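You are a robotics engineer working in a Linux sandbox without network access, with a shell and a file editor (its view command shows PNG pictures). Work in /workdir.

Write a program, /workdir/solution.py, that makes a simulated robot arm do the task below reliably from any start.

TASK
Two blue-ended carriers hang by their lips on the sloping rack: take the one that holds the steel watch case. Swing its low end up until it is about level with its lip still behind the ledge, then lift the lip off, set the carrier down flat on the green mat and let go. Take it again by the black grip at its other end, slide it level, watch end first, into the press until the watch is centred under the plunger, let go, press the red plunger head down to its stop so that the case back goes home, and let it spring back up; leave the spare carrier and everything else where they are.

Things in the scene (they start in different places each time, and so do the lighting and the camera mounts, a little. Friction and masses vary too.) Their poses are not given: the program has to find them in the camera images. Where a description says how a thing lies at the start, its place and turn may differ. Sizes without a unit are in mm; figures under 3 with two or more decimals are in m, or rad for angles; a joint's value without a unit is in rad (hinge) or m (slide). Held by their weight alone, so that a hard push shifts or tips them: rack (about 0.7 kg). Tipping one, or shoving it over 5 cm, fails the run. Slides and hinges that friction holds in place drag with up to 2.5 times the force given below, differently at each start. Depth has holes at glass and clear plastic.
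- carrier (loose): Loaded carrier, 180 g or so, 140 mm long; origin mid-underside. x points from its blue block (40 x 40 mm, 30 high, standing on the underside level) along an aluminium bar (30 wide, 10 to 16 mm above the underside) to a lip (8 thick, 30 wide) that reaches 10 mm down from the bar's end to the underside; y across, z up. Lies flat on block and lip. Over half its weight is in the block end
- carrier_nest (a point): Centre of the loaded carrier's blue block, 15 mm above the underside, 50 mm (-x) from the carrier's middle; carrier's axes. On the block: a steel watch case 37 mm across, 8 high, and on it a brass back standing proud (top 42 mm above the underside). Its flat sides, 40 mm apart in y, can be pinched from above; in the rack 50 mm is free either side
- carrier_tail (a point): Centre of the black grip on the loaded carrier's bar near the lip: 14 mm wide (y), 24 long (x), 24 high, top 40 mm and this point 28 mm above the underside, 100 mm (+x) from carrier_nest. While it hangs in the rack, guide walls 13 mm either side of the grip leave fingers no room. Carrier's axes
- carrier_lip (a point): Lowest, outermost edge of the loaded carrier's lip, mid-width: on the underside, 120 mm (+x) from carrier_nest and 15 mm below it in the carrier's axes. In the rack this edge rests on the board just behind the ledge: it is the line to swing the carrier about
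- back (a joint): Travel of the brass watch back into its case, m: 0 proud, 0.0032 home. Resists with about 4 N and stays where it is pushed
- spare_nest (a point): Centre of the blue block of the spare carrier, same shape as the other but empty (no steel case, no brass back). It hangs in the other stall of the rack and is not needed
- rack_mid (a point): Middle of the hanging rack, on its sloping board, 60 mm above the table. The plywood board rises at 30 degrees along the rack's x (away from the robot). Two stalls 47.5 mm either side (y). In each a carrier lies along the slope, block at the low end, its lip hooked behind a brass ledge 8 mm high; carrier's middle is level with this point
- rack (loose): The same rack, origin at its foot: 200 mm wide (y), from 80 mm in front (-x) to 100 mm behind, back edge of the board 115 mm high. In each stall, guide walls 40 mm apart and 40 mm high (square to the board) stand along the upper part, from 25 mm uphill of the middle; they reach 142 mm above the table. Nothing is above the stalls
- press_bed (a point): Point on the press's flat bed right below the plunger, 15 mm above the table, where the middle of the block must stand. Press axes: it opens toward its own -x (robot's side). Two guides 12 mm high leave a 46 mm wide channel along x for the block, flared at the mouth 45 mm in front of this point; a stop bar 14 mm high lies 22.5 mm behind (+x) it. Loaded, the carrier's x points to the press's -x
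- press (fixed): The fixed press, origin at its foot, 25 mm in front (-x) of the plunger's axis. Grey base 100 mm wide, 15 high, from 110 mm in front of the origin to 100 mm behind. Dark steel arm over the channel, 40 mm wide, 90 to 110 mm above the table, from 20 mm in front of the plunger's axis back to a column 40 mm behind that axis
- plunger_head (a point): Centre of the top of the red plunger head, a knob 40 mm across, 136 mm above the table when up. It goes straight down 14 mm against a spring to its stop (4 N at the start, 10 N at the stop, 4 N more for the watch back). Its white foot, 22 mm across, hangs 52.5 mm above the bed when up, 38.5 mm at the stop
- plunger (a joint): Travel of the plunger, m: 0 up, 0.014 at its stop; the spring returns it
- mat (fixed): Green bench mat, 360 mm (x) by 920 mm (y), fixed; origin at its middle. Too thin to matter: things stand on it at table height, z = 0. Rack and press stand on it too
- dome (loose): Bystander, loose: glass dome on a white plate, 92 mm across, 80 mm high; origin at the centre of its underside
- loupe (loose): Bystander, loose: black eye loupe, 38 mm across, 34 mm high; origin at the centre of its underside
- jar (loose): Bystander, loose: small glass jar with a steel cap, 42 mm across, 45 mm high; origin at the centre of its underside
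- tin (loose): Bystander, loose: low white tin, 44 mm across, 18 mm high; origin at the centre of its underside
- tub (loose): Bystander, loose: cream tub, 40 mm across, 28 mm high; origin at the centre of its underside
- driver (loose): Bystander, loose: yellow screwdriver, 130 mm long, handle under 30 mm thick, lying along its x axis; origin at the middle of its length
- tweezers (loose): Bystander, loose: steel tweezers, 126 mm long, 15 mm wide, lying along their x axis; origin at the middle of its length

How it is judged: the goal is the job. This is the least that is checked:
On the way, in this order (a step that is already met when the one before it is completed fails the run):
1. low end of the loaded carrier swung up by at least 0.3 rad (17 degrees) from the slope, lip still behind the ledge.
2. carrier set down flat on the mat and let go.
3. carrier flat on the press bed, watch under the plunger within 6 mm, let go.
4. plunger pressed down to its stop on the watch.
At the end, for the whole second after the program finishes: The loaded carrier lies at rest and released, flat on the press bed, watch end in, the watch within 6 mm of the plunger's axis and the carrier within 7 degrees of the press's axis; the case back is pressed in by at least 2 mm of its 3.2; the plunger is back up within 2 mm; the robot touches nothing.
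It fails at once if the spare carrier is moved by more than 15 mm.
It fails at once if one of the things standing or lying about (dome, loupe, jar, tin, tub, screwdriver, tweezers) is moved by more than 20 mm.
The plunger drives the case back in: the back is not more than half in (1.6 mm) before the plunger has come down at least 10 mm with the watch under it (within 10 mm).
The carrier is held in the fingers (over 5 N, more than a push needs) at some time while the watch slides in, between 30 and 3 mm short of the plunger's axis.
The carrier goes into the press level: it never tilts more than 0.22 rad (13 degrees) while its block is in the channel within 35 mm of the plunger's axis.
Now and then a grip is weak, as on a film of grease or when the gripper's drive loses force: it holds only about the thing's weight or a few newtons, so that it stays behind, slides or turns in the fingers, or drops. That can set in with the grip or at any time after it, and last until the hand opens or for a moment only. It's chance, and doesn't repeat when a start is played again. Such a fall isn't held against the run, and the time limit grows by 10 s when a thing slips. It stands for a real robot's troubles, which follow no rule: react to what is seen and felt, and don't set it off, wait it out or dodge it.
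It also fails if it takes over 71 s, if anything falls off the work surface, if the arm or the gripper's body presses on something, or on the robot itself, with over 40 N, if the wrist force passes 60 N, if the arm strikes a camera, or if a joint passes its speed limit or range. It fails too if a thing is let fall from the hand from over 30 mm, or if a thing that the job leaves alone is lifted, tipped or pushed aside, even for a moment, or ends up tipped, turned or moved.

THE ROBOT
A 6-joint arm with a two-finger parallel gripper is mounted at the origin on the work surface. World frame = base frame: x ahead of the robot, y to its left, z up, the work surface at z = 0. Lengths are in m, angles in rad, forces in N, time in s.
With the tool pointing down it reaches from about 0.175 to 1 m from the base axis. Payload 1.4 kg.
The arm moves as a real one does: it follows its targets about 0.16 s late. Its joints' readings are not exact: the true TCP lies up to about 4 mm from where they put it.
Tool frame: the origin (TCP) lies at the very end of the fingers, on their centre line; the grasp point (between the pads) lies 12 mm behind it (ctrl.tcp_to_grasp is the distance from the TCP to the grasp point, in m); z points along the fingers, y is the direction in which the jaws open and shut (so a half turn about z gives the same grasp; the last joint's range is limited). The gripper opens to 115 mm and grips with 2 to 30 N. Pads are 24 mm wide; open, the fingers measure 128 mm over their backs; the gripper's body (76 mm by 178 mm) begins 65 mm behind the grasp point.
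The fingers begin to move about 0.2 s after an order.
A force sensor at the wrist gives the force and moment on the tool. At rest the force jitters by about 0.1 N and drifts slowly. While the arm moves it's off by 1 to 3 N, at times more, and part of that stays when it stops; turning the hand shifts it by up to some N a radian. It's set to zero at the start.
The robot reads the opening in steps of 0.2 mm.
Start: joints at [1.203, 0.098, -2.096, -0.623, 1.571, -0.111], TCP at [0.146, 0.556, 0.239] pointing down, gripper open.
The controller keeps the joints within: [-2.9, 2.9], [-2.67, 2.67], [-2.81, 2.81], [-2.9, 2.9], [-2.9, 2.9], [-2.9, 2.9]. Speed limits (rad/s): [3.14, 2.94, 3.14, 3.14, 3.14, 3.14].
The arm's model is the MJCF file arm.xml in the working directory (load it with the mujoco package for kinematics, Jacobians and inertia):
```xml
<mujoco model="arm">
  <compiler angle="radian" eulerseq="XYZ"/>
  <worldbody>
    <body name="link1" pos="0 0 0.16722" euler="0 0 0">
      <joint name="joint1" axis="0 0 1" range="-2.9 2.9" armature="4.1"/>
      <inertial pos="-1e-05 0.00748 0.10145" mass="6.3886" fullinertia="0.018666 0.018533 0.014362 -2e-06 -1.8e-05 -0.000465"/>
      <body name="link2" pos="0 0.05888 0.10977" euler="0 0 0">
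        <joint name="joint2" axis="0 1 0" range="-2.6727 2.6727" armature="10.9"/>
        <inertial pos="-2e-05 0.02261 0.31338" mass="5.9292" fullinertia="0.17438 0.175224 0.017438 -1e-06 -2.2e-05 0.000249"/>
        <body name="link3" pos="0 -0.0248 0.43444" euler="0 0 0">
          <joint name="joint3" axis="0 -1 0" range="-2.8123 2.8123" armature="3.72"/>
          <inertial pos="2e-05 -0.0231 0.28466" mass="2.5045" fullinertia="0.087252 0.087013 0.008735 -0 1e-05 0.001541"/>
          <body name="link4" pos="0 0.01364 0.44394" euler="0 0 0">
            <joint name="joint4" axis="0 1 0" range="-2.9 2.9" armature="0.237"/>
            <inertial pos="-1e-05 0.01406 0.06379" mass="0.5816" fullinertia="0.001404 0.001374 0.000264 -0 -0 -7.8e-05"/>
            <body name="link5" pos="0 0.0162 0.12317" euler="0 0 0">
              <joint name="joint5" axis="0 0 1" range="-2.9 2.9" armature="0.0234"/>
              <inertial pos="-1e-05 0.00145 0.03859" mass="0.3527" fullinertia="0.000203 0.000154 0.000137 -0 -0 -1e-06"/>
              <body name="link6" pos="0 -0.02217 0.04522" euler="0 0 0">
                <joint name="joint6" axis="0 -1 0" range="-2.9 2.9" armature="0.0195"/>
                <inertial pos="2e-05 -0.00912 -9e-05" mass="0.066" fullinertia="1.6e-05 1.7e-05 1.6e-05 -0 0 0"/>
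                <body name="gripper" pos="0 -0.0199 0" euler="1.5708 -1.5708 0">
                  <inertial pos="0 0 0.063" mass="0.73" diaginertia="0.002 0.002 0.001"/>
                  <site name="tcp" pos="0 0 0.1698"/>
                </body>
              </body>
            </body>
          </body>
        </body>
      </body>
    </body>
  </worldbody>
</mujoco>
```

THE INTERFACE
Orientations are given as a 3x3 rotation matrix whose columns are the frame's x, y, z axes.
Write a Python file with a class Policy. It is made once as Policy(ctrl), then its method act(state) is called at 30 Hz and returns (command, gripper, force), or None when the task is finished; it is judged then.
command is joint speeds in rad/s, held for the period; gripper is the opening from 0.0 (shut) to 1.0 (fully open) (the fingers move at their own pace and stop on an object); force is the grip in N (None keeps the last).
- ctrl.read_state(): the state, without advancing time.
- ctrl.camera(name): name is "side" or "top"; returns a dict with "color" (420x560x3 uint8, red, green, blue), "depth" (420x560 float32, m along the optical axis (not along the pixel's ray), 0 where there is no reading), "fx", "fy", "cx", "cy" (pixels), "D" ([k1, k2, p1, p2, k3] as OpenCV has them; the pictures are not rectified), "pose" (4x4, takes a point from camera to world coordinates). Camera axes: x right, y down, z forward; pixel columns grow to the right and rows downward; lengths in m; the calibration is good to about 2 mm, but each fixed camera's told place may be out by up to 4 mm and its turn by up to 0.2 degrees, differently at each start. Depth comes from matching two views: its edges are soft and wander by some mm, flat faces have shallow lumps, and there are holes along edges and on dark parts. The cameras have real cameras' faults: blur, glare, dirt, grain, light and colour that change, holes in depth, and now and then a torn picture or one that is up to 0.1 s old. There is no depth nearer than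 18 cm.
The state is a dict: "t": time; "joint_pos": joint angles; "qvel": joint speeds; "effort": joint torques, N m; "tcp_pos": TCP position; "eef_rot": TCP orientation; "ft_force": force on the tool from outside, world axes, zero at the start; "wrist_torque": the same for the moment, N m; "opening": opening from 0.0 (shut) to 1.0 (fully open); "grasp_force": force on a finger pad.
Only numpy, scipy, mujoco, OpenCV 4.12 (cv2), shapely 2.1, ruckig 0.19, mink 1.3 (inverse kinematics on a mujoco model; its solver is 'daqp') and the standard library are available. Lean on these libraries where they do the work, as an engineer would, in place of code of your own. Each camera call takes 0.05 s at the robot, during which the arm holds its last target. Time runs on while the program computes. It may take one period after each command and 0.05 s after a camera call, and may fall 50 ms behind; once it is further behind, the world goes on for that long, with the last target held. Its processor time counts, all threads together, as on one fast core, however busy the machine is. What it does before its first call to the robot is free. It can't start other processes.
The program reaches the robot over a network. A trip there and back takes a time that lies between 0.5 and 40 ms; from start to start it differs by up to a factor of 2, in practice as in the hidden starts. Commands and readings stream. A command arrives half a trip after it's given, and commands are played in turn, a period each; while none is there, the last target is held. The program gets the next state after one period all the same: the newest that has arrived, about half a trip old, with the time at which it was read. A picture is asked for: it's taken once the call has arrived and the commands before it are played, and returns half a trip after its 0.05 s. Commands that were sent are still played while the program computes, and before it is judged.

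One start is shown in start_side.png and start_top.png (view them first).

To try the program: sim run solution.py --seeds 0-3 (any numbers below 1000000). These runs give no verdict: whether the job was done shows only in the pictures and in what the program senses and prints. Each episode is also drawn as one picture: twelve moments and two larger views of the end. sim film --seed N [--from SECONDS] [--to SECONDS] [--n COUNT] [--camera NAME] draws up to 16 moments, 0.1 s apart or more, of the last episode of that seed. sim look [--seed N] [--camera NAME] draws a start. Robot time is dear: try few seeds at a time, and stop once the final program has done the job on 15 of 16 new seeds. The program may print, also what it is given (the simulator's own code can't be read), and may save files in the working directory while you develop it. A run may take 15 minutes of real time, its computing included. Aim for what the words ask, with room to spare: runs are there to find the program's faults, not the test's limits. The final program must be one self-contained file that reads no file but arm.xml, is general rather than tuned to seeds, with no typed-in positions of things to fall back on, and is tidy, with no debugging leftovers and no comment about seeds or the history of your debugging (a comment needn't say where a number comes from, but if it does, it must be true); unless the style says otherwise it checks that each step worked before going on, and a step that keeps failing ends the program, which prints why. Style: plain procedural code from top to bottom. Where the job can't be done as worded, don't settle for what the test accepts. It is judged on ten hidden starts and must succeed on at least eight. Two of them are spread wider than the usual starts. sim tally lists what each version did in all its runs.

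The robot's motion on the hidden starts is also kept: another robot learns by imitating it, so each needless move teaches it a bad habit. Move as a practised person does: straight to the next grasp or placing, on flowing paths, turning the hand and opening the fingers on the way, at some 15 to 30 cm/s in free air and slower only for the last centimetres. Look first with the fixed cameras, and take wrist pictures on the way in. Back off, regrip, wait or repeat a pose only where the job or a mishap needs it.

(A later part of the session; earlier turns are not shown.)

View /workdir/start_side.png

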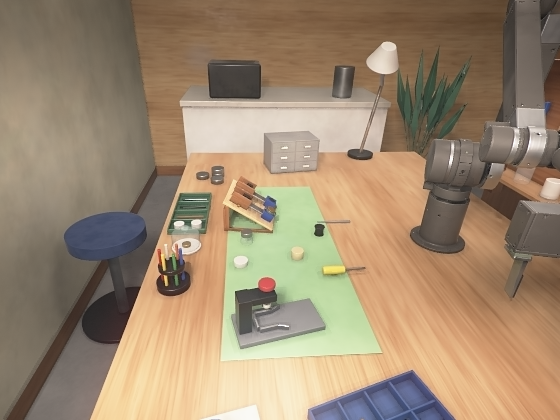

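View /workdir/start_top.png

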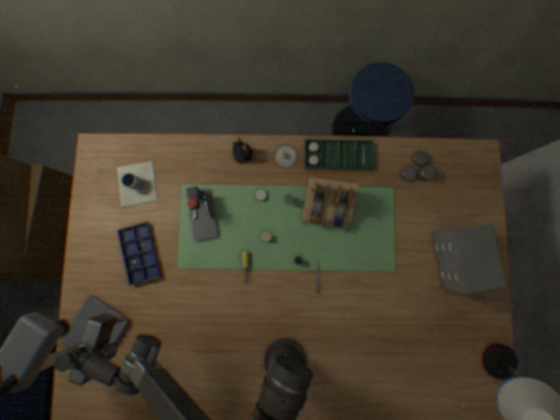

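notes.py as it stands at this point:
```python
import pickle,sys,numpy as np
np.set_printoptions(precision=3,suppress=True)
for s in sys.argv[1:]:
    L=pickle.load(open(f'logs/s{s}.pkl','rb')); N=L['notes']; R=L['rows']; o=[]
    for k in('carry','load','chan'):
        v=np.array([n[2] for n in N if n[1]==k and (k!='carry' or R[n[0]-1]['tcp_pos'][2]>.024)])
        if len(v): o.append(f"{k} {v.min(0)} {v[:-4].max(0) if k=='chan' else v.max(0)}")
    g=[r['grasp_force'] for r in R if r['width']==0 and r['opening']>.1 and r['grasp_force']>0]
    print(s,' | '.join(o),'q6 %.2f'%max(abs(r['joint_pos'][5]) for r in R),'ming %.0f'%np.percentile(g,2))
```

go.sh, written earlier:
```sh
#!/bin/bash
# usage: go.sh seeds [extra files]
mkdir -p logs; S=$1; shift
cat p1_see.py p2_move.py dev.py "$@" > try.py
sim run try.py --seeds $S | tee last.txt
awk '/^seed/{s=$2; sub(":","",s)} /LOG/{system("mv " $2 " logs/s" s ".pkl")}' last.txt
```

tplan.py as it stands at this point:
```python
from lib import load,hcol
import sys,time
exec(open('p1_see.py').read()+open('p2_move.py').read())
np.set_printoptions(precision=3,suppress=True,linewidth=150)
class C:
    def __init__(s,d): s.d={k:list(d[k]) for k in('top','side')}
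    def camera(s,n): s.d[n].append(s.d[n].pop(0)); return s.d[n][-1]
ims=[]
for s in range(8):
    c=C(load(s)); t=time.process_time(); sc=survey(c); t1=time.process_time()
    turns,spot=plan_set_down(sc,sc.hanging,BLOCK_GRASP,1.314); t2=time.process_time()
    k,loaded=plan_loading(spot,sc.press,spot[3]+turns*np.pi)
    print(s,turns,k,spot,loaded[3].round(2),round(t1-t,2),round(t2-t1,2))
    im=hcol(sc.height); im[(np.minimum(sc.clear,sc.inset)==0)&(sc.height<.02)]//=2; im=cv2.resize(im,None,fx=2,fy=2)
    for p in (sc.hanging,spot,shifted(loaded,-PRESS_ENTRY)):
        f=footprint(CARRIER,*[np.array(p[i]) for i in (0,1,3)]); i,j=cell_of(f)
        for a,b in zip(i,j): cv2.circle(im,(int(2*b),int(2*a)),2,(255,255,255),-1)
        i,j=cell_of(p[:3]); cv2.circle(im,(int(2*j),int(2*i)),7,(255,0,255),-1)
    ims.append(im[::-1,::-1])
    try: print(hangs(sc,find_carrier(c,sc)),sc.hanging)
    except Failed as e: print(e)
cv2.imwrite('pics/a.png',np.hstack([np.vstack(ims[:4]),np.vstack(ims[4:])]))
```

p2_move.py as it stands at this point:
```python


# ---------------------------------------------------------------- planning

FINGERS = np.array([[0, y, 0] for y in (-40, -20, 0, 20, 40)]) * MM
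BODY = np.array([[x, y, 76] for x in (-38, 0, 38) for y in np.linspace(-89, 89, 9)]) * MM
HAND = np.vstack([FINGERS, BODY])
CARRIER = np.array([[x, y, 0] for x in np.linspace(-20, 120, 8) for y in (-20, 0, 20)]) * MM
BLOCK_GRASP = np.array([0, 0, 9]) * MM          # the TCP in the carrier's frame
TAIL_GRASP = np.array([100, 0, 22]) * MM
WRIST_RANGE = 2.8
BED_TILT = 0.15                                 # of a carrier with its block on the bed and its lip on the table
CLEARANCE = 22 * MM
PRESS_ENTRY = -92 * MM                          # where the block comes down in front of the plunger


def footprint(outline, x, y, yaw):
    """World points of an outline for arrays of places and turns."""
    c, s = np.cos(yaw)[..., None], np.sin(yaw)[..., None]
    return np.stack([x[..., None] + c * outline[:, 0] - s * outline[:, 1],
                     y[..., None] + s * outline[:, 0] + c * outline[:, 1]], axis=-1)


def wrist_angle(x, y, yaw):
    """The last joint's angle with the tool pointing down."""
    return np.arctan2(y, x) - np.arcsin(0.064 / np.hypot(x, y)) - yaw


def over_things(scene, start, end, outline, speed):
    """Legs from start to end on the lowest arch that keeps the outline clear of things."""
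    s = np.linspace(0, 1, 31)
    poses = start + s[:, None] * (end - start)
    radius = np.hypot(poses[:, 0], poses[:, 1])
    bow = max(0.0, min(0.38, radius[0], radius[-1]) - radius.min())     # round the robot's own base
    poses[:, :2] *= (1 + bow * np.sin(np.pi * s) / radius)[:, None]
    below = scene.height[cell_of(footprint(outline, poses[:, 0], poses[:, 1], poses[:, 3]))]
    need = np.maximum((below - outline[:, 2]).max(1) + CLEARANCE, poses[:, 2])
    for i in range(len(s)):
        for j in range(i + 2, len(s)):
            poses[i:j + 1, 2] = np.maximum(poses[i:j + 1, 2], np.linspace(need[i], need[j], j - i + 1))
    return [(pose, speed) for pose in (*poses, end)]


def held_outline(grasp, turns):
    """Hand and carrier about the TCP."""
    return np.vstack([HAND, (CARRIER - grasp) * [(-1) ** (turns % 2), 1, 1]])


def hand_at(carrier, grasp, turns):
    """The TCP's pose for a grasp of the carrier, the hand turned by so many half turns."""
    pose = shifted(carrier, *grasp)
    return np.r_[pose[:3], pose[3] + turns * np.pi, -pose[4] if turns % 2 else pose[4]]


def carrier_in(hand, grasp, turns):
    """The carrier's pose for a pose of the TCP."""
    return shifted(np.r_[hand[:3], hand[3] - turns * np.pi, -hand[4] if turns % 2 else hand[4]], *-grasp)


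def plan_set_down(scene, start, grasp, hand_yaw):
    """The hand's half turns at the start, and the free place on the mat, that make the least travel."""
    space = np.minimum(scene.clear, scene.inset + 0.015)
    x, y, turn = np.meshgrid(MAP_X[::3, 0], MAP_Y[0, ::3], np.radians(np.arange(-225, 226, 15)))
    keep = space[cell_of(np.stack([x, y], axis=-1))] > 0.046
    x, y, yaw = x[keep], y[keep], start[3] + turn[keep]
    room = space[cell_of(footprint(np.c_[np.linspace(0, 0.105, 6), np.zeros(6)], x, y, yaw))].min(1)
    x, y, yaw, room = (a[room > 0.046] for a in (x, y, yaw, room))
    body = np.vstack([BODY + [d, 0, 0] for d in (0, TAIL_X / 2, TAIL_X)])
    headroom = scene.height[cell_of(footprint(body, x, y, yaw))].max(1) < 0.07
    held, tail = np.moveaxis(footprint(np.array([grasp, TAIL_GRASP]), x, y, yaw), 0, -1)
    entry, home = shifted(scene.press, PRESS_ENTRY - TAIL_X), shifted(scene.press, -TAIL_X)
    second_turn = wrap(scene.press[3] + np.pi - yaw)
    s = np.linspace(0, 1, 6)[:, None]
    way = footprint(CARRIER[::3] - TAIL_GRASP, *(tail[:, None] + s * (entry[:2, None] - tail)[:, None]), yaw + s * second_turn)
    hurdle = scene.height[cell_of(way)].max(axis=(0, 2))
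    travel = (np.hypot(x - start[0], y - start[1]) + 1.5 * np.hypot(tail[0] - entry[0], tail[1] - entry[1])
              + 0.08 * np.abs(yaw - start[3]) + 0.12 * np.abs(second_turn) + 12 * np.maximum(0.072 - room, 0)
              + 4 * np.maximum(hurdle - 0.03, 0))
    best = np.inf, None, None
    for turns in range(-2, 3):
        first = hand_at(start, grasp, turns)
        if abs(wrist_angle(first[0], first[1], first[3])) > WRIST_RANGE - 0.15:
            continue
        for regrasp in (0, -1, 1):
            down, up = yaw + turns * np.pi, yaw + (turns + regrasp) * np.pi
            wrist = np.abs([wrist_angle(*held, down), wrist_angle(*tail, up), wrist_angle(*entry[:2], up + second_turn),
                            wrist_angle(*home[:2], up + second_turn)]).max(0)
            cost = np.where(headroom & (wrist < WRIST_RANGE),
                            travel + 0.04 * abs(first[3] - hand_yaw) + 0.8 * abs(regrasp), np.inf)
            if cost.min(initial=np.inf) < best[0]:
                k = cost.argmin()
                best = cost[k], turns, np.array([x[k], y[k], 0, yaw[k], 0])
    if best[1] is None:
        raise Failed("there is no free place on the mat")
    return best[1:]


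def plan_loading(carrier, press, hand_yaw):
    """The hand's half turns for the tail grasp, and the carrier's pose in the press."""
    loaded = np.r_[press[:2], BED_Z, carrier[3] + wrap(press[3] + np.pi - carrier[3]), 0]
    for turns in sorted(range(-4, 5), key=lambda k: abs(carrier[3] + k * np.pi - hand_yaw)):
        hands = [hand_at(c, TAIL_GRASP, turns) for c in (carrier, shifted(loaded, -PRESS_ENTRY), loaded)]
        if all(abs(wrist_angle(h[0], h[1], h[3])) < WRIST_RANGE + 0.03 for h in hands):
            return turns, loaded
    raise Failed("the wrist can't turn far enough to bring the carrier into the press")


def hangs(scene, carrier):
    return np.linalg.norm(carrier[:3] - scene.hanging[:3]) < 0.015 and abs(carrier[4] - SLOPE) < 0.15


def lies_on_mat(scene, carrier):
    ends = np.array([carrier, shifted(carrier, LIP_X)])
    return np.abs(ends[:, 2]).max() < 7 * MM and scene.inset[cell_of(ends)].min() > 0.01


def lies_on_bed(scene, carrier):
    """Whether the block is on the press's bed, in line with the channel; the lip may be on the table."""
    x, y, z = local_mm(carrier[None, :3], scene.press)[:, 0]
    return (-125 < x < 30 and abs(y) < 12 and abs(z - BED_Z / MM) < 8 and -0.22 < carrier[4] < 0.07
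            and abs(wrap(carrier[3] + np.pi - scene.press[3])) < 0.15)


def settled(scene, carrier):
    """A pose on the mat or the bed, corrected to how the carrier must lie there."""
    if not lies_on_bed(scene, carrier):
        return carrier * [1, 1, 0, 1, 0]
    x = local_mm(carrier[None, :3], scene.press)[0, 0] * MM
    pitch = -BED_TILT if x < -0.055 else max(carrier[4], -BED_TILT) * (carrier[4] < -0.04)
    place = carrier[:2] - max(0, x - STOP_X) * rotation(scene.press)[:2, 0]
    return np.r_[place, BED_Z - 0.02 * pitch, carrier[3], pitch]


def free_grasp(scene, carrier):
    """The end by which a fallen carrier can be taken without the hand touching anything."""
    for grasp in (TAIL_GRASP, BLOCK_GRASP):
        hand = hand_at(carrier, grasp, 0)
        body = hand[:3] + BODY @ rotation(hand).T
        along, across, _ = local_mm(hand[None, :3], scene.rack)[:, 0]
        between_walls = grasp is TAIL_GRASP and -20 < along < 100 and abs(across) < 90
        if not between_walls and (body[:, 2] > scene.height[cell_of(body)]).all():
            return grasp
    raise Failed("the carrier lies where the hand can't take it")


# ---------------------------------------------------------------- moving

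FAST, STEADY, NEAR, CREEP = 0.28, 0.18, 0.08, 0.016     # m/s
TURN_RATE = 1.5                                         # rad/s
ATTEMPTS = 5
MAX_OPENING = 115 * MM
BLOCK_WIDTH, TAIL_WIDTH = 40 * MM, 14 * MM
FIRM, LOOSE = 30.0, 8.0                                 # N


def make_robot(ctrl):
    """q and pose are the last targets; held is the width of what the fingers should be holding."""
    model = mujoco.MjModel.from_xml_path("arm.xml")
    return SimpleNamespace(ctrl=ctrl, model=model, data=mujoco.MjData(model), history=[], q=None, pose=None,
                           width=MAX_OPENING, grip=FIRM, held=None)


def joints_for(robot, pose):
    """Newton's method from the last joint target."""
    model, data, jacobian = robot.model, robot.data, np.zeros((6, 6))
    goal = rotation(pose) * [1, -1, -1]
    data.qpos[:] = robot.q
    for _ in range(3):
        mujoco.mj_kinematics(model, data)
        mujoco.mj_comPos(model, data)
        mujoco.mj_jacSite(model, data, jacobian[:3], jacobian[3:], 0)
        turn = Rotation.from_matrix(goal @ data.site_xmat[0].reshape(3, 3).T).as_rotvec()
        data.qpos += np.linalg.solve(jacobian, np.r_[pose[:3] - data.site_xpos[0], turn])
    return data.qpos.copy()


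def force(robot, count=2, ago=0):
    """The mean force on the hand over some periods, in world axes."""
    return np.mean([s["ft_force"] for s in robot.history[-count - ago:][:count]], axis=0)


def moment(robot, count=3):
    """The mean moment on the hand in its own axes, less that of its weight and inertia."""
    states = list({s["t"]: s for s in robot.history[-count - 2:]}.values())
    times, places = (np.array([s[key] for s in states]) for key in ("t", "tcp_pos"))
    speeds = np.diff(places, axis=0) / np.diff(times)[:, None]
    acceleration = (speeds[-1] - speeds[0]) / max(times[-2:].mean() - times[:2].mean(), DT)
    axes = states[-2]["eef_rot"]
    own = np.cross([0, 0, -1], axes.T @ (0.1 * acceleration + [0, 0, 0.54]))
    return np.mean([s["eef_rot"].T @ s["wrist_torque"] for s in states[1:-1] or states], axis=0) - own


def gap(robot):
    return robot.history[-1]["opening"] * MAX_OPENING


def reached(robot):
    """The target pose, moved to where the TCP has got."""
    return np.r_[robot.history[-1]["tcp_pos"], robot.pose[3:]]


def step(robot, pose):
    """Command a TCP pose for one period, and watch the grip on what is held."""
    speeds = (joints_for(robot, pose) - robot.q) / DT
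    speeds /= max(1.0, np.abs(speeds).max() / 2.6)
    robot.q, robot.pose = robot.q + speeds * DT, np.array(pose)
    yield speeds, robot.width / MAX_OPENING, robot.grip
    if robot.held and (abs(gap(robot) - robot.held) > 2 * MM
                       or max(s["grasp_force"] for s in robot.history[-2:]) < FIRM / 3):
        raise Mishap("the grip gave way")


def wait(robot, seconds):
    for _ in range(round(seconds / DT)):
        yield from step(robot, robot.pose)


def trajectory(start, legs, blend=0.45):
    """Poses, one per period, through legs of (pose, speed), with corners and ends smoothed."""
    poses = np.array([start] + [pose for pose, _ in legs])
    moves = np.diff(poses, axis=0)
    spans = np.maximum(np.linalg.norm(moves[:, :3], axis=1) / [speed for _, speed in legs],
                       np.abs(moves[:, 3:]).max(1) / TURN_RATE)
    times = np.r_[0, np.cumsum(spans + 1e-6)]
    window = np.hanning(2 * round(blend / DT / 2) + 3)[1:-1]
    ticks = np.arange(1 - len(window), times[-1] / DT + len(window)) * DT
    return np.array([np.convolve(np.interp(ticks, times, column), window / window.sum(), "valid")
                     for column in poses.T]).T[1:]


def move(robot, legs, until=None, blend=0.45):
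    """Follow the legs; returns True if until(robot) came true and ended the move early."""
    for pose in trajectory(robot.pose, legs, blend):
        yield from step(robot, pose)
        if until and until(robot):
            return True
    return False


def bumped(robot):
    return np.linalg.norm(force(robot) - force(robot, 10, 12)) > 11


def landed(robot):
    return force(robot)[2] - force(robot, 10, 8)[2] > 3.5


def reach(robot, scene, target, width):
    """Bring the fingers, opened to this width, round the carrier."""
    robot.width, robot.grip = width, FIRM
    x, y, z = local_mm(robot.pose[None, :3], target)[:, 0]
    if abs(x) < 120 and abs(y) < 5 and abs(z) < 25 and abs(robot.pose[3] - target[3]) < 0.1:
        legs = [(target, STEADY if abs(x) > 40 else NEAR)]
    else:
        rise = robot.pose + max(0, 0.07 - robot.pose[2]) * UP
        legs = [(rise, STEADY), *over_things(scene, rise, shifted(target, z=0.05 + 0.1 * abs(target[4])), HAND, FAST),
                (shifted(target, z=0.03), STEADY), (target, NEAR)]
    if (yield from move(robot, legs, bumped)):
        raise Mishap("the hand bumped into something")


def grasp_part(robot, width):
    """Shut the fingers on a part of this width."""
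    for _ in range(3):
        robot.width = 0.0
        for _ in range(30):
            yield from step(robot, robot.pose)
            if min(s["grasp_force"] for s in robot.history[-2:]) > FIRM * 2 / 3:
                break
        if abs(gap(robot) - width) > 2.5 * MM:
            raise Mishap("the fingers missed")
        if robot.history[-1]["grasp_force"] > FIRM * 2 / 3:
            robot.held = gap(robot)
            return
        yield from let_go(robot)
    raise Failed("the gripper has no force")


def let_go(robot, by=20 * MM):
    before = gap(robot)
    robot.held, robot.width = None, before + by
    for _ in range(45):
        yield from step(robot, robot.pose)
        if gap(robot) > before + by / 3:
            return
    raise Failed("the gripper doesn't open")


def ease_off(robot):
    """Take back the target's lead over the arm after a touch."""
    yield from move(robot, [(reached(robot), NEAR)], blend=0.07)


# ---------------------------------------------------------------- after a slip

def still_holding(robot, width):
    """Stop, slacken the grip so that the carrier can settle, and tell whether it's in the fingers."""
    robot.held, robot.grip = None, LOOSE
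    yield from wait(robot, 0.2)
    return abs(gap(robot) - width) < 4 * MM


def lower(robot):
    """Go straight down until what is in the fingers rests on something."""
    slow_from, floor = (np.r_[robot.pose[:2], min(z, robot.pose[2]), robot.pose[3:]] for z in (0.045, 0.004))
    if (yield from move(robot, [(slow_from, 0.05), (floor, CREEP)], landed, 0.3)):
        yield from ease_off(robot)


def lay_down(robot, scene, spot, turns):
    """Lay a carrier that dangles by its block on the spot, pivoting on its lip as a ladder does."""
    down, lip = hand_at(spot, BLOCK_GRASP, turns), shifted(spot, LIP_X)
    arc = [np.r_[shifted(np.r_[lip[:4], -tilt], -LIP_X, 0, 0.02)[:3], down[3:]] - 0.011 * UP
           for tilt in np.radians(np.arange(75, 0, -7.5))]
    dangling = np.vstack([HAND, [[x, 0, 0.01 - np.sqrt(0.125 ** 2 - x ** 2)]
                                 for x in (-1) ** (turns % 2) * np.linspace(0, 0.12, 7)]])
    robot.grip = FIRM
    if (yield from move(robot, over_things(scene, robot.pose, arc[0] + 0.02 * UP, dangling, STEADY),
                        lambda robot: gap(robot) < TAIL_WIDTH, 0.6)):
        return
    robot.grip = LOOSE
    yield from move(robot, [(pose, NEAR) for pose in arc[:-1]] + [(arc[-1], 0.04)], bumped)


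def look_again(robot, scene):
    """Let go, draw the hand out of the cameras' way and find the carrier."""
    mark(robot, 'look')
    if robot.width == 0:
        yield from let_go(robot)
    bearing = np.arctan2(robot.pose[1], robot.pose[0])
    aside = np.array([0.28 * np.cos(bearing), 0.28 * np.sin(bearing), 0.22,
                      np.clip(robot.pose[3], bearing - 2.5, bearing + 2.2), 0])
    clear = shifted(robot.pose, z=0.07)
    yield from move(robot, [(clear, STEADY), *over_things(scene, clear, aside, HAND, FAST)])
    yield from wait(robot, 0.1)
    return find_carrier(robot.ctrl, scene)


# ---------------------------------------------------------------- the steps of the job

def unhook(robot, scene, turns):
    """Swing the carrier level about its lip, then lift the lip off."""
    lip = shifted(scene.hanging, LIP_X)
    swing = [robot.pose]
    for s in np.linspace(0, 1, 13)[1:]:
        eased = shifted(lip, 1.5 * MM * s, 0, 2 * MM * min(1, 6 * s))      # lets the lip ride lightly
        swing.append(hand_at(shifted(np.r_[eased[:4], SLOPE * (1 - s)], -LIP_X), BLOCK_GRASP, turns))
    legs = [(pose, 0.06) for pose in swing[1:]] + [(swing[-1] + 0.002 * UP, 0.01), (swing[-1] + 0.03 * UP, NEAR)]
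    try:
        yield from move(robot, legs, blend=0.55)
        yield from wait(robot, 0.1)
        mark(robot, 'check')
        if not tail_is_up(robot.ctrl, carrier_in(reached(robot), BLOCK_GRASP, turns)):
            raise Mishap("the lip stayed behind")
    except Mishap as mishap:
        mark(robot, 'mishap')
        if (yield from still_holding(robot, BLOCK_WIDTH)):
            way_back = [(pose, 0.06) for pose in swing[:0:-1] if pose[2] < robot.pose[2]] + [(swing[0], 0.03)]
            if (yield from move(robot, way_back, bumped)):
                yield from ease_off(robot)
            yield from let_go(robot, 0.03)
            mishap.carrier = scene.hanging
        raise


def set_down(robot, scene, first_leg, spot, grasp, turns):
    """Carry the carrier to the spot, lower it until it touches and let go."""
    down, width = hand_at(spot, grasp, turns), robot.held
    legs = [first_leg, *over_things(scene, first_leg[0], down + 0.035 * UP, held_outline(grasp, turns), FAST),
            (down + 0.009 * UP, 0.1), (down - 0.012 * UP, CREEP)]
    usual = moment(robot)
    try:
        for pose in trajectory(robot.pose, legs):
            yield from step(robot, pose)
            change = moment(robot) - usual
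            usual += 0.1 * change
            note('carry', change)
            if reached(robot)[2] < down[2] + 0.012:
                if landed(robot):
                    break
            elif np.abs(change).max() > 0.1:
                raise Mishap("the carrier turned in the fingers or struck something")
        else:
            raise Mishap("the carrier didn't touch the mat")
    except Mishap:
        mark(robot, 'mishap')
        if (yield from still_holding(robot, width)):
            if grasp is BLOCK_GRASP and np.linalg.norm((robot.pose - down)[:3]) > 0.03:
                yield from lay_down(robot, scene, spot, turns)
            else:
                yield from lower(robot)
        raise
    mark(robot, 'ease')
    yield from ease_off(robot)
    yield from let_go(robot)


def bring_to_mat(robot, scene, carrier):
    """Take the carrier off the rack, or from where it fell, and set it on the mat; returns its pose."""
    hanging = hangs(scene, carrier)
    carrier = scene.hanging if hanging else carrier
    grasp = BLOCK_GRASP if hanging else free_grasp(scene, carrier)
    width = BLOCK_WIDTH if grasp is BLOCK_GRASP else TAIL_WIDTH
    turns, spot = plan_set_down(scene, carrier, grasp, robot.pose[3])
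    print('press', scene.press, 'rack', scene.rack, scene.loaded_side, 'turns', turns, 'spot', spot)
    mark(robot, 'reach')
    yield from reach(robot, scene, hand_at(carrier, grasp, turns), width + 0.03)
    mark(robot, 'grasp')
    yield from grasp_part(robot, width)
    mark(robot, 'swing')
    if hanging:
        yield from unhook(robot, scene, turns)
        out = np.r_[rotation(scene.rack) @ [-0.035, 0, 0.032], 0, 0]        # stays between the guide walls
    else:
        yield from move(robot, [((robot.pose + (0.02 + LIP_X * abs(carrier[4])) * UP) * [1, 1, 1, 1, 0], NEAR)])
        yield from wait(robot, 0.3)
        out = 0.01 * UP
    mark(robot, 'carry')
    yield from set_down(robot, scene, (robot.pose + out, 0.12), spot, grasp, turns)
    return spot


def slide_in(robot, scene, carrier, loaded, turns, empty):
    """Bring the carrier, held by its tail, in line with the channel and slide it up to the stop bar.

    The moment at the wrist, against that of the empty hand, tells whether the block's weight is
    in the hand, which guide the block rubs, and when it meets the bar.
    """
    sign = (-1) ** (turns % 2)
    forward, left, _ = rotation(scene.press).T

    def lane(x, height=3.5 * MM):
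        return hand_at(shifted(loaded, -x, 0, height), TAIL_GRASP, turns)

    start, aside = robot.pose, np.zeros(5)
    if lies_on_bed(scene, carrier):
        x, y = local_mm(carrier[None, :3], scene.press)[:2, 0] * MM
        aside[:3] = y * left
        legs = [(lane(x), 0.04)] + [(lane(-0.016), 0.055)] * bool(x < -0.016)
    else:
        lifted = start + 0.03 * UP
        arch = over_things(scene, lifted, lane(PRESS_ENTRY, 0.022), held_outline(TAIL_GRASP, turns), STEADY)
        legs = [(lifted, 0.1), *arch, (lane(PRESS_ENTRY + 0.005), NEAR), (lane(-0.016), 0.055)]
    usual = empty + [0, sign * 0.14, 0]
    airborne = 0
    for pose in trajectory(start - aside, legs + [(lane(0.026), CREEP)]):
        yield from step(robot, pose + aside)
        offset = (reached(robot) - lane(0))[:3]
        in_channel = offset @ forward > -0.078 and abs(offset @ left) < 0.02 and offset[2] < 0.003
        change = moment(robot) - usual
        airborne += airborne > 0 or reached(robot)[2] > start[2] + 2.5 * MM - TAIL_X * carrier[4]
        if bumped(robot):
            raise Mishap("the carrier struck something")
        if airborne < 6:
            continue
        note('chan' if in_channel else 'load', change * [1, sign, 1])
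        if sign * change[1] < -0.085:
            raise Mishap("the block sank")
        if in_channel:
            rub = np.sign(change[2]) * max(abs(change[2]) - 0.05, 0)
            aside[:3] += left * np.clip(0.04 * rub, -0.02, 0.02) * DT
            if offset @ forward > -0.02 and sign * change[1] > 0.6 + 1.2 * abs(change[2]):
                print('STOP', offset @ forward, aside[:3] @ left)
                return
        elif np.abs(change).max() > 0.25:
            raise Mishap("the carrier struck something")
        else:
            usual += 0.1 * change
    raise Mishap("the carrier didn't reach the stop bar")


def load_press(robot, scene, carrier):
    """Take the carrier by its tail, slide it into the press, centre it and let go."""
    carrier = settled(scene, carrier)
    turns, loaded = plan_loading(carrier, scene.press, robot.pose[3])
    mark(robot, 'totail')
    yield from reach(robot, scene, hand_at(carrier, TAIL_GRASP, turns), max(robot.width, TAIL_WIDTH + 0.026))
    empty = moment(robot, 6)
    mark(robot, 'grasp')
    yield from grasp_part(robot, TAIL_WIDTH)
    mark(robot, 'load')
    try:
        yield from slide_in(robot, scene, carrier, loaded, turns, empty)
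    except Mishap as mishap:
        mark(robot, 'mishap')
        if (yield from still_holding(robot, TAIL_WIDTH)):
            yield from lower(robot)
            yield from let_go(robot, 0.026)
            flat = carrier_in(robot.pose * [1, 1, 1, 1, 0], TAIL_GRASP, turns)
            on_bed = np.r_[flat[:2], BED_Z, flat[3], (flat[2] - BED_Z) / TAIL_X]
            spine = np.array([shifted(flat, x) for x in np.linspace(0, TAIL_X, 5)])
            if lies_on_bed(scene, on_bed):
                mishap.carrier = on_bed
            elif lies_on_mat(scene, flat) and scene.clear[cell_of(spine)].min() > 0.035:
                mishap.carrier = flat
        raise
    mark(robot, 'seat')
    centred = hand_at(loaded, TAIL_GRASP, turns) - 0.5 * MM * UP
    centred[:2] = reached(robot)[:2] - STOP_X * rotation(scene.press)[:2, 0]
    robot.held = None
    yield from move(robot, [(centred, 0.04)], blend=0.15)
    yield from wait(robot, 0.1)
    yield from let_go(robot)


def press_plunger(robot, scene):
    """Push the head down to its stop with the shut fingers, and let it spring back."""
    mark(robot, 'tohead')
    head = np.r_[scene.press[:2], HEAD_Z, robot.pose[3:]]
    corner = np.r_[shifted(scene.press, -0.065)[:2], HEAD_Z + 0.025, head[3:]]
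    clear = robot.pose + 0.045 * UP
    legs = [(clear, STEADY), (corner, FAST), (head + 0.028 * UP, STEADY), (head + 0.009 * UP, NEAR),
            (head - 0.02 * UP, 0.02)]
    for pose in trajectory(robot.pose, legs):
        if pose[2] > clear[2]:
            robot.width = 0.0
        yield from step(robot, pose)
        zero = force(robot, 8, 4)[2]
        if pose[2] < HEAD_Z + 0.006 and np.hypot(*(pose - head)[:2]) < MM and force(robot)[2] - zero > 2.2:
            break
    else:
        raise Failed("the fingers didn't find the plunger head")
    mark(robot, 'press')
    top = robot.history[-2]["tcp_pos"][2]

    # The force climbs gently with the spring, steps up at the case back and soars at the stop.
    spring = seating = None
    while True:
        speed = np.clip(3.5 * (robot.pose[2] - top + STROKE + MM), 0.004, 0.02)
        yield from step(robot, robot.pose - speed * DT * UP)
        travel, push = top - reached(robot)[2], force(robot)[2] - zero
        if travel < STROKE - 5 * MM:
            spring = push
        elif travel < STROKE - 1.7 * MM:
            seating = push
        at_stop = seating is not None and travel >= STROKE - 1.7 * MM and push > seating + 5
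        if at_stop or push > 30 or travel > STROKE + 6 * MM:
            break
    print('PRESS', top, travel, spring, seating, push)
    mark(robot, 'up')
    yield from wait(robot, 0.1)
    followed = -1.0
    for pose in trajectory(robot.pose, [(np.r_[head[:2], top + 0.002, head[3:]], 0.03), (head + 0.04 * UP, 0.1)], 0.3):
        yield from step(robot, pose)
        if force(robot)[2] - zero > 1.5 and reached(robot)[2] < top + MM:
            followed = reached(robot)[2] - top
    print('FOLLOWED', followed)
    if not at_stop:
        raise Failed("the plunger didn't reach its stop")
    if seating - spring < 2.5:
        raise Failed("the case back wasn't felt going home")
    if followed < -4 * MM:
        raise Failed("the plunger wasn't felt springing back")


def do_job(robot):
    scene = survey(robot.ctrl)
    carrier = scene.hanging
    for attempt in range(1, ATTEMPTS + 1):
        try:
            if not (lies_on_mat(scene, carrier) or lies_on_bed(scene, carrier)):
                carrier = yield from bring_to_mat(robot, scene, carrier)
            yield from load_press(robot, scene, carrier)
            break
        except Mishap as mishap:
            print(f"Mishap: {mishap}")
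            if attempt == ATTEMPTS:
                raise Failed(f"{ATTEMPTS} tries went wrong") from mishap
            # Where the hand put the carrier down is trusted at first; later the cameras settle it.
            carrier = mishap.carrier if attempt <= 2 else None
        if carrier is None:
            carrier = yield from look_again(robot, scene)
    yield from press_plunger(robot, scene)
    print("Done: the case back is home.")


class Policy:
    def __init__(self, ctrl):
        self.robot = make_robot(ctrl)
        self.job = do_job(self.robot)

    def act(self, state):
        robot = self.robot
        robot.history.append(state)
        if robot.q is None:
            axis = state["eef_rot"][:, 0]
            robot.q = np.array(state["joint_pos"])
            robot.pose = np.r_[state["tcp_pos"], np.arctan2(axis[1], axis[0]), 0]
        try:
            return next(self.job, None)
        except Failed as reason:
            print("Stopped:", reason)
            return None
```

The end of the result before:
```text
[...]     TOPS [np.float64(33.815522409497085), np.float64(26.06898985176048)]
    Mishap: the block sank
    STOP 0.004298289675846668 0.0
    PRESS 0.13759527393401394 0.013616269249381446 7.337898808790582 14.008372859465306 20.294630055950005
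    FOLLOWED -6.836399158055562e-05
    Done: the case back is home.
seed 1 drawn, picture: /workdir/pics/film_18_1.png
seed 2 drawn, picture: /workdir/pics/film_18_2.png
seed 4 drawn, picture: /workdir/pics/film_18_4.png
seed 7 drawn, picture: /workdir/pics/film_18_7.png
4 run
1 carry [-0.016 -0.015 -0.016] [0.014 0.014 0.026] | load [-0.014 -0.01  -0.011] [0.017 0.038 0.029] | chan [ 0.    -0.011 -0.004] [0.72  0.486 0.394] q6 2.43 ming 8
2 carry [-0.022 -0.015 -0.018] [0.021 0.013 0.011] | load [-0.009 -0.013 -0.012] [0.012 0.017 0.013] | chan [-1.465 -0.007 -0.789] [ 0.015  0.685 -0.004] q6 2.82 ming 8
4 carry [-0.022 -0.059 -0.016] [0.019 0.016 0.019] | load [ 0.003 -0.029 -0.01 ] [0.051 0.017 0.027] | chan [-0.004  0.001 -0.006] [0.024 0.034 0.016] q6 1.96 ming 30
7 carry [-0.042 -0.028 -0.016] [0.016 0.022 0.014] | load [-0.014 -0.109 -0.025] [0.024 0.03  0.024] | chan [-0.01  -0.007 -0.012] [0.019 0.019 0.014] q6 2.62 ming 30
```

```bash
cd /workdir; python plot.py 1 13 24; cp pics/plot.png pics/plot1.png; python plot.py 4 3 16
```

View /workdir/pics/plot1.png

View /workdir/pics/plot.png

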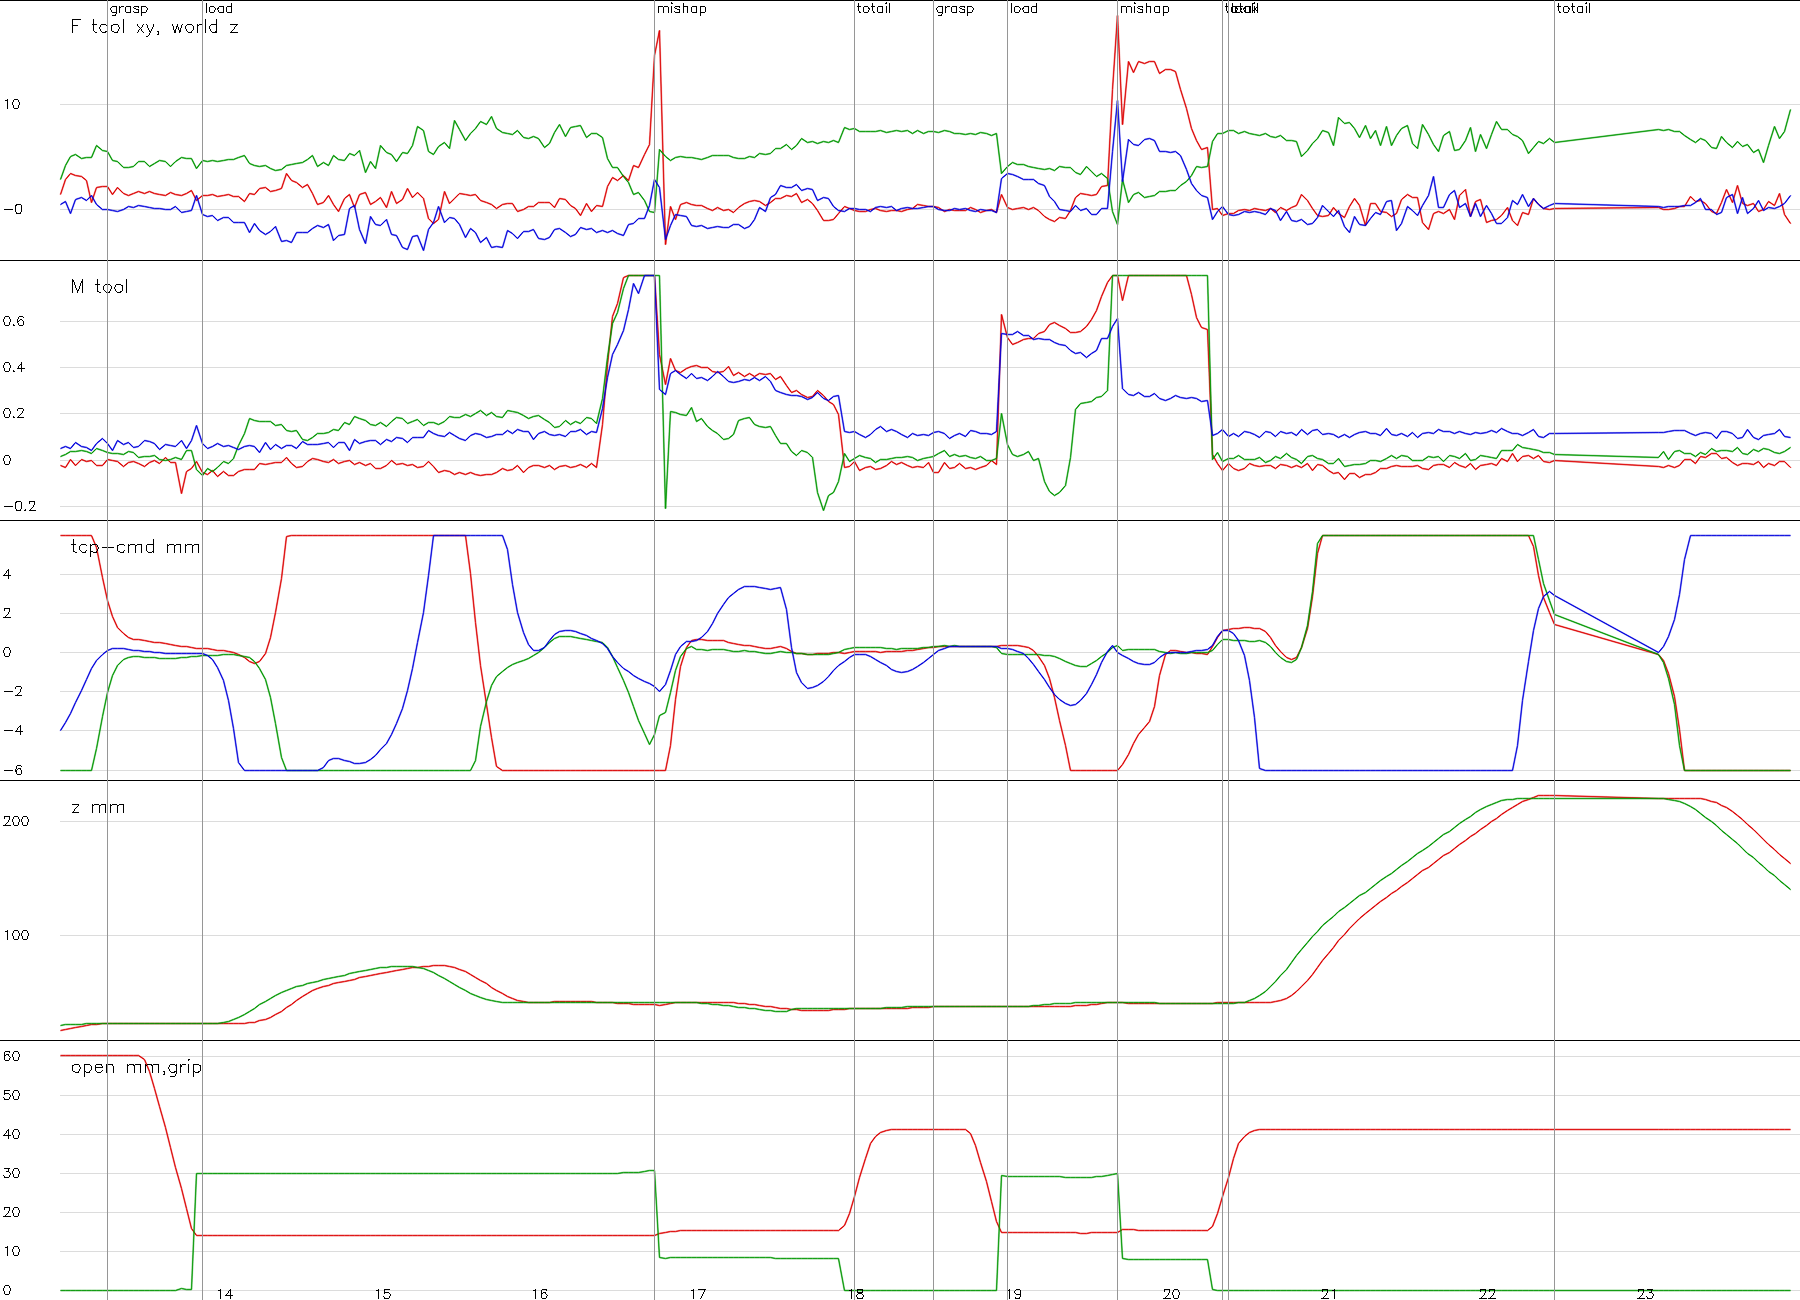

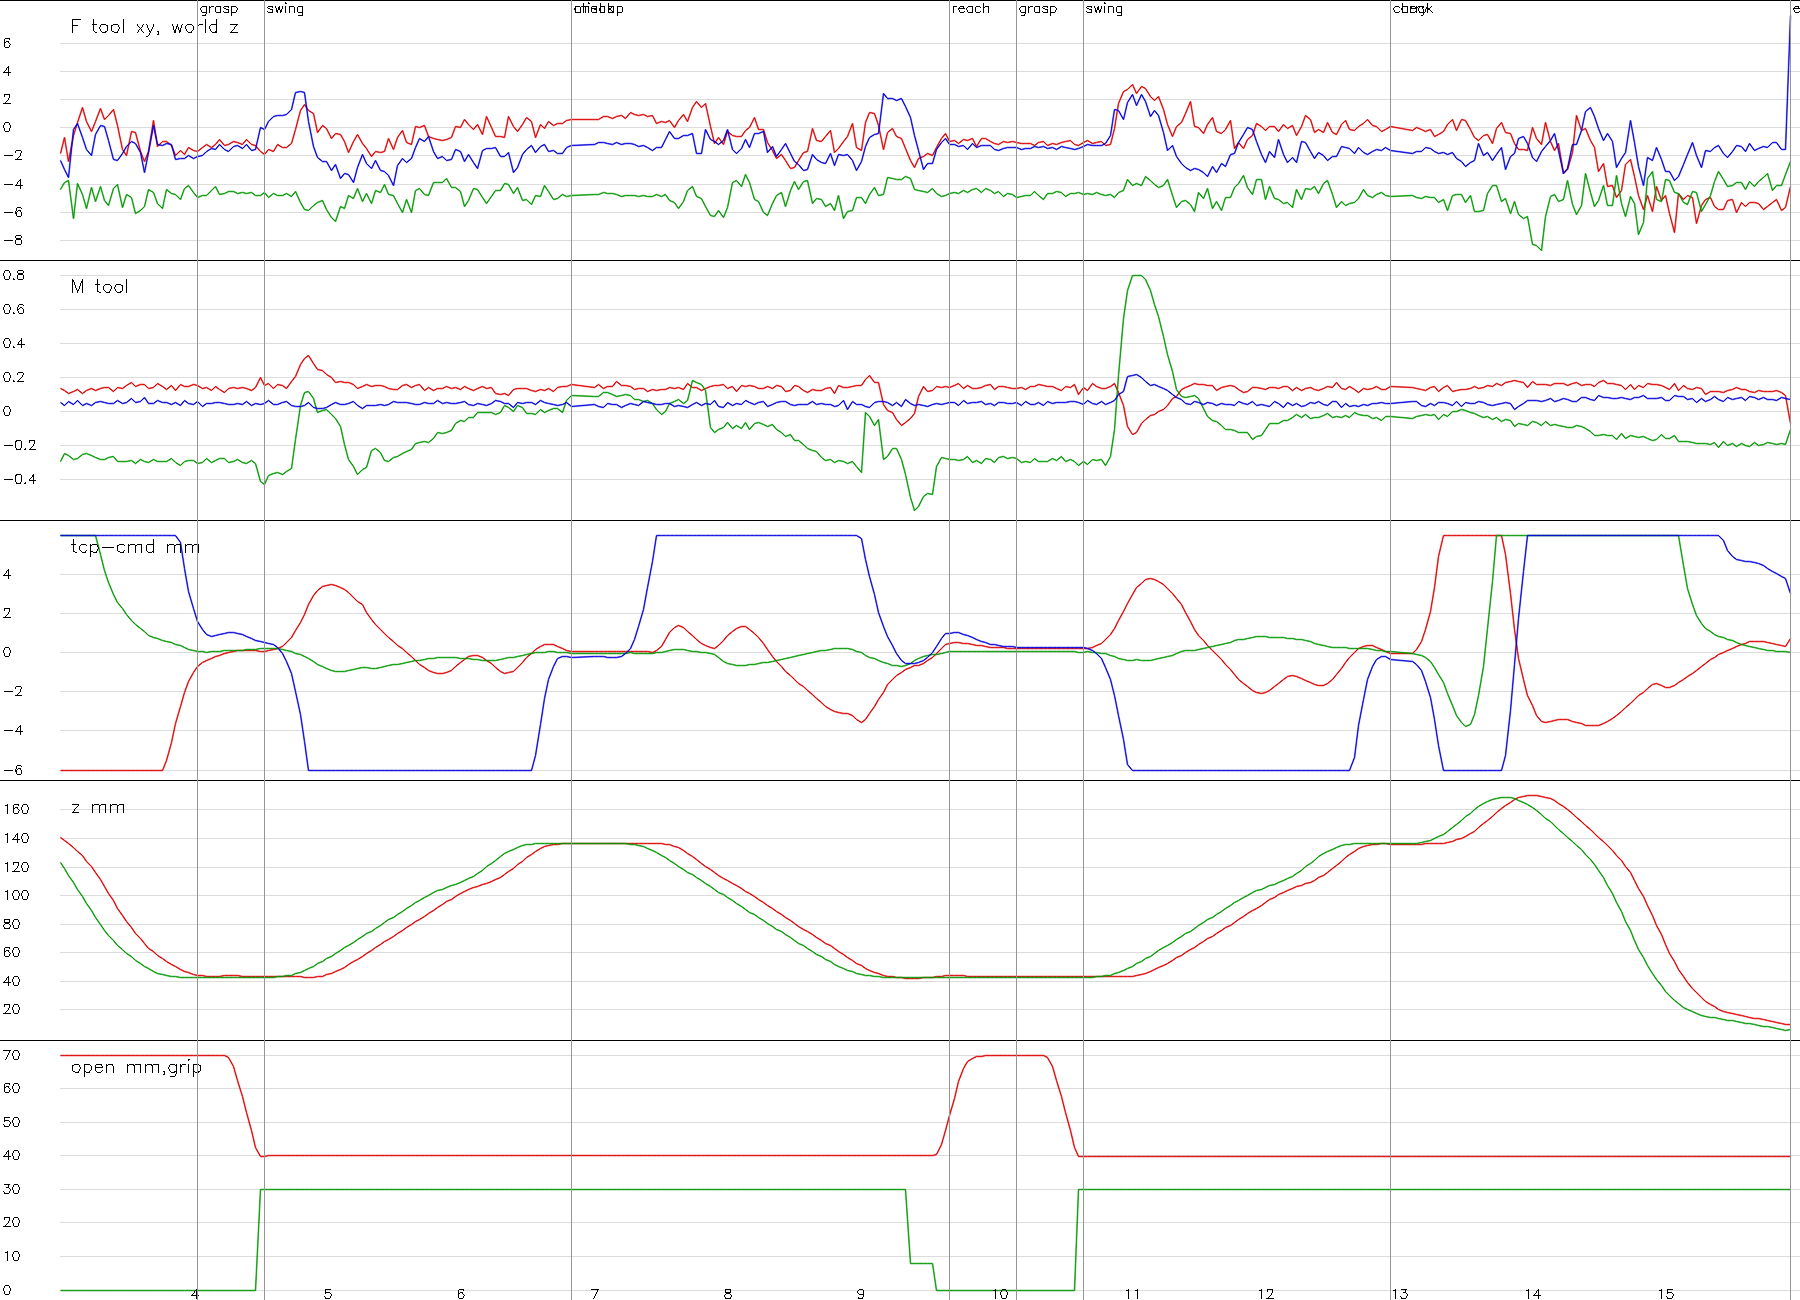

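```bash
cd /workdir; python - <<'E'
s=open('p2_move.py').read()
def sub(a,b,n=1):
    global s
    assert s.count(a)==n,(a,s.count(a)); s=s.replace(a,b)
sub("    return np.linalg.norm(force(robot) - force(robot, 10, 12)) > 11","    return min(np.linalg.norm(force(robot) - force(robot, 10, ago)) for ago in (12, 40)) > 11")
sub("< FIRM / 3):","< 0.8 * FIRM):"); sub("> FIRM * 2 / 3:","> 0.85 * FIRM:",2)
sub('''    for s in np.linspace(0, 1, 13)[1:]:
        eased = shifted(lip, 1.5 * MM * s, 0, 2 * MM * min(1, 6 * s))      # lets the lip ride lightly
''','''    for s in np.linspace(0, 1, 13):
        eased = shifted(lip, 1.5 * MM * s, 0, (2 - 0.5 * s) * MM)           # lets the lip ride lightly
''')
sub("    legs = [(pose, 0.06) for pose in swing[1:]] + [","    legs = [*zip(swing[1:], [0.02, 0.035] + [0.065] * 11), ")
sub('''    airborne = 0
    for pose in trajectory(start - aside, legs + [(lane(0.026), CREEP)]):
        yield from step(robot, pose + aside)
''','''    path = trajectory(start - aside, legs + [(lane(0.026), CREEP)])
    airborne, progress, rub = 0, 0.0, 0.0
    while progress < len(path) - 1:
        k, share = int(progress), progress % 1
        yield from step(robot, path[k] + share * (path[k + 1] - path[k]) + aside)
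        progress += 1 / (1 + 8 * abs(rub))
''')
sub('''        if bumped(robot):
            raise Mishap("the carrier struck something")
        if airborne''','''        if np.abs(change).max() > (3.5 if in_channel or airborne < 6 else 0.25):
            raise Mishap("the carrier struck something")
        if airborne''')
sub('''        elif np.abs(change).max() > 0.25:
            raise Mishap("the carrier struck something")
''','')
sub("aside[:3] += left * np.clip(0.04 * rub, -0.02, 0.02) * DT","aside[:3] -= left * np.clip(0.035 * rub, -0.015, 0.015) * DT")
sub("0.6 + 1.2 * abs(change[2])","0.6 + 2 * abs(change[2])")
sub("0.055)]","0.045)]",2)
open('p2_move.py','w').write(s)
E
cat > f1.py <<'E'
FAULTS={.404:dict(dy=9,rack=(5,4,0)), -.254:dict(dy=-8,rack=(-5,-4,0)), -.222:dict(at='carry',after=1.0), .304:dict(at='load',after=3.0),-.373:dict(at='carry',after=1.6,drop=1,dur=.4),.214:dict(at='load',after=1.1)}
E
./go.sh 0-4,7 f1.py inj.py | grep -v "press \[\|LOG\|printed"; python notes.py 0 1 2 3 4 7
```

```text
seed 0: ran (12.37 s, 0.38 s of it while the program computed)
  peaks (forces smoothed over 0.04 s; joint_speed as a share of its limit): {'wrist_N': 5.12, 'joint_speed': 0.41}
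    FAULT {'at': 'carry', 'after': 1.6, 'drop': 1, 'dur': 0.4}
    TOPS [np.float64(31.882148281121147), np.float64(33.99425795226815)]
    Mishap: the carrier turned in the fingers or struck something
    FOUND [ 0.5217 -0.1124  0.011   1.6892 -0.0157] [7772, 7773, 8353, 8352] -4.549563298782456
    Stopped: the carrier doesn't lie watch side up
seed 1: ran (26.02 s, 0.21 s of it while the program computed)
  peaks (forces smoothed over 0.04 s; joint_speed as a share of its limit): {'wrist_N': 31.34, 'joint_speed': 0.28}
    FAULT {'dy': 9, 'rack': (5, 4, 0)}
    TOPS [np.float64(33.02722599914534), np.float64(31.27608317332209)]
    STOP 0.0036772501166037856 -0.008283937640772345
    PRESS 0.13806234805875853 0.01401856015713518 6.927212460765448 15.976236938697822 21.02013990328162
    FOLLOWED 0.0005985100008549238
    Done: the case back is home.
seed 2: ran (23.87 s, 0.16 s of it while the program computed)
  peaks (forces smoothed over 0.04 s; joint_speed as a share of its limit): {'wrist_N': 30.86, 'joint_speed': 0.41}
    FAULT {'dy': -8, 'rack': (-5, -4, 0)}
    TOPS [np.float64(30.39113849662636), np.float64(25.747793858645707)]
    STOP 0.0005068065638269782 0.008287653680933232
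    PRESS 0.13755998878113818 0.013628581261153003 7.208985126658768 14.249954305663364 20.255564952146855
    FOLLOWED 0.0004107654158373164
    Done: the case back is home.
seed 3: ran (44.67 s, 0.53 s of it while the program computed)
  peaks (forces smoothed over 0.04 s; joint_speed as a share of its limit): {'wrist_N': 17.74, 'joint_speed': 0.48}
    FAULT {'at': 'load', 'after': 1.1}
    TOPS [np.float64(34.712019985205174), np.float64(33.408417020214536)]
    Mishap: the block sank
    Mishap: the block sank
    FOUND [ 0.5697  0.005  -0.0031  1.6162  0.0184] [6935, 6939, 8464, 8463] 4.137234815259552
    Mishap: the grip gave way
    FOUND [ 0.5986  0.0072 -0.0034  1.621   0.0275] [6932, 6926, 8505, 8502] 4.1425163740325
    Mishap: the carrier struck something
    FOUND [ 0.6446  0.2226  0.0155  2.8511 -0.112 ] [8154, 8154, 10788, 10768] 4.243916636439494
    Mishap: the carrier struck something
    Stopped: 5 tries went wrong
seed 4: ran (45.64 s, 0.42 s of it while the program computed)
  peaks (forces smoothed over 0.04 s; joint_speed as a share of its limit): {'wrist_N': 48.27, 'joint_speed': 0.48}
    FAULT {'at': 'carry', 'after': 1.0}
    TOPS [np.float64(30.465639616212446), np.float64(24.44298380186008)]
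    Mishap: the carrier turned in the fingers or struck something
    FOUND [ 0.5805  0.0325 -0.0005 -2.04   -0.0106] [7439, 7437, 9610, 9628] 4.628233543179324
    Mishap: the block sank
    Mishap: the carrier struck something
    FOUND [ 0.6155 -0.223   0.0149  2.9469 -0.0639] [6823, 6817, 7504, 7527] 1.7898720622647204
    Mishap: the carrier struck something
    FOUND [ 0.614  -0.2238  0.0128  2.9771 -0.0319] [7758, 7761, 8516, 8570] 1.6945220470973097
    Mishap: the carrier struck something
    Stopped: 5 tries went wrong
seed 7: ran (38.98 s, 0.37 s of it while the program computed)
  peaks (forces smoothed over 0.04 s; joint_speed as a share of its limit): {'wrist_N': 33.81, 'joint_speed': 0.49}
    FAULT {'at': 'load', 'after': 3.0}
    TOPS [np.float64(32.15551966954081), np.float64(25.118449873208284)]
    Mishap: the block sank
    Mishap: the carrier struck something
    Mishap: the hand bumped into something
    FOUND [ 0.524   0.3021  0.0145 -2.9347 -0.0183] [9140, 9139, 10786, 10810] 1.8501400970410629
    Mishap: the carrier struck something
    FOUND [ 0.5249  0.3016  0.0145 -2.9435 -0.0237] [9087, 9100, 10986, 10982] 1.8852662710146446
    Mishap: the carrier struck something
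    Stopped: 5 tries went wrong
seed 0 drawn, picture: /workdir/pics/film_24_0.png
seed 1 drawn, picture: /workdir/pics/film_24_1.png
seed 2 drawn, picture: /workdir/pics/film_24_2.png
seed 3 drawn, picture: /workdir/pics/film_24_3.png
seed 4 drawn, picture: /workdir/pics/film_24_4.png
seed 7 drawn, picture: /workdir/pics/film_24_7.png
6 run
0 carry [-0.016 -0.009 -0.011] [0.059 0.101 0.025] q6 1.46 ming 30
1 carry [-0.018 -0.01  -0.02 ] [0.01  0.013 0.033] | load [-0.019 -0.01  -0.006] [0.015 0.038 0.028] | chan [-0.038 -0.059 -0.173] [1.191 1.67  0.653] q6 2.51 ming 29
2 carry [-0.017 -0.018 -0.022] [0.018 0.011 0.01 ] | load [-0.017 -0.011 -0.016] [0.02  0.022 0.019] | chan [-1.223 -0.017 -0.644] [0.016 1.075 0.011] q6 2.82 ming 30
3 carry [-0.009 -0.015 -0.015] [0.025 0.014 0.01 ] | load [-0.075 -0.173 -0.016] [0.206 0.127 0.108] q6 2.65 ming 0
4 carry [-0.111 -0.095 -0.016] [0.038 0.019 0.022] | load [-0.024 -0.105 -0.015] [0.057 0.112 0.033] q6 1.96 ming 8
7 carry [-0.038 -0.027 -0.015] [0.012 0.02  0.024] | load [-0.021  0.005 -0.026] [0.025 0.061 0.011] | chan [-0.009 -0.095 -0.024] [0.016 0.019 0.004] q6 2.62 ming 8
```

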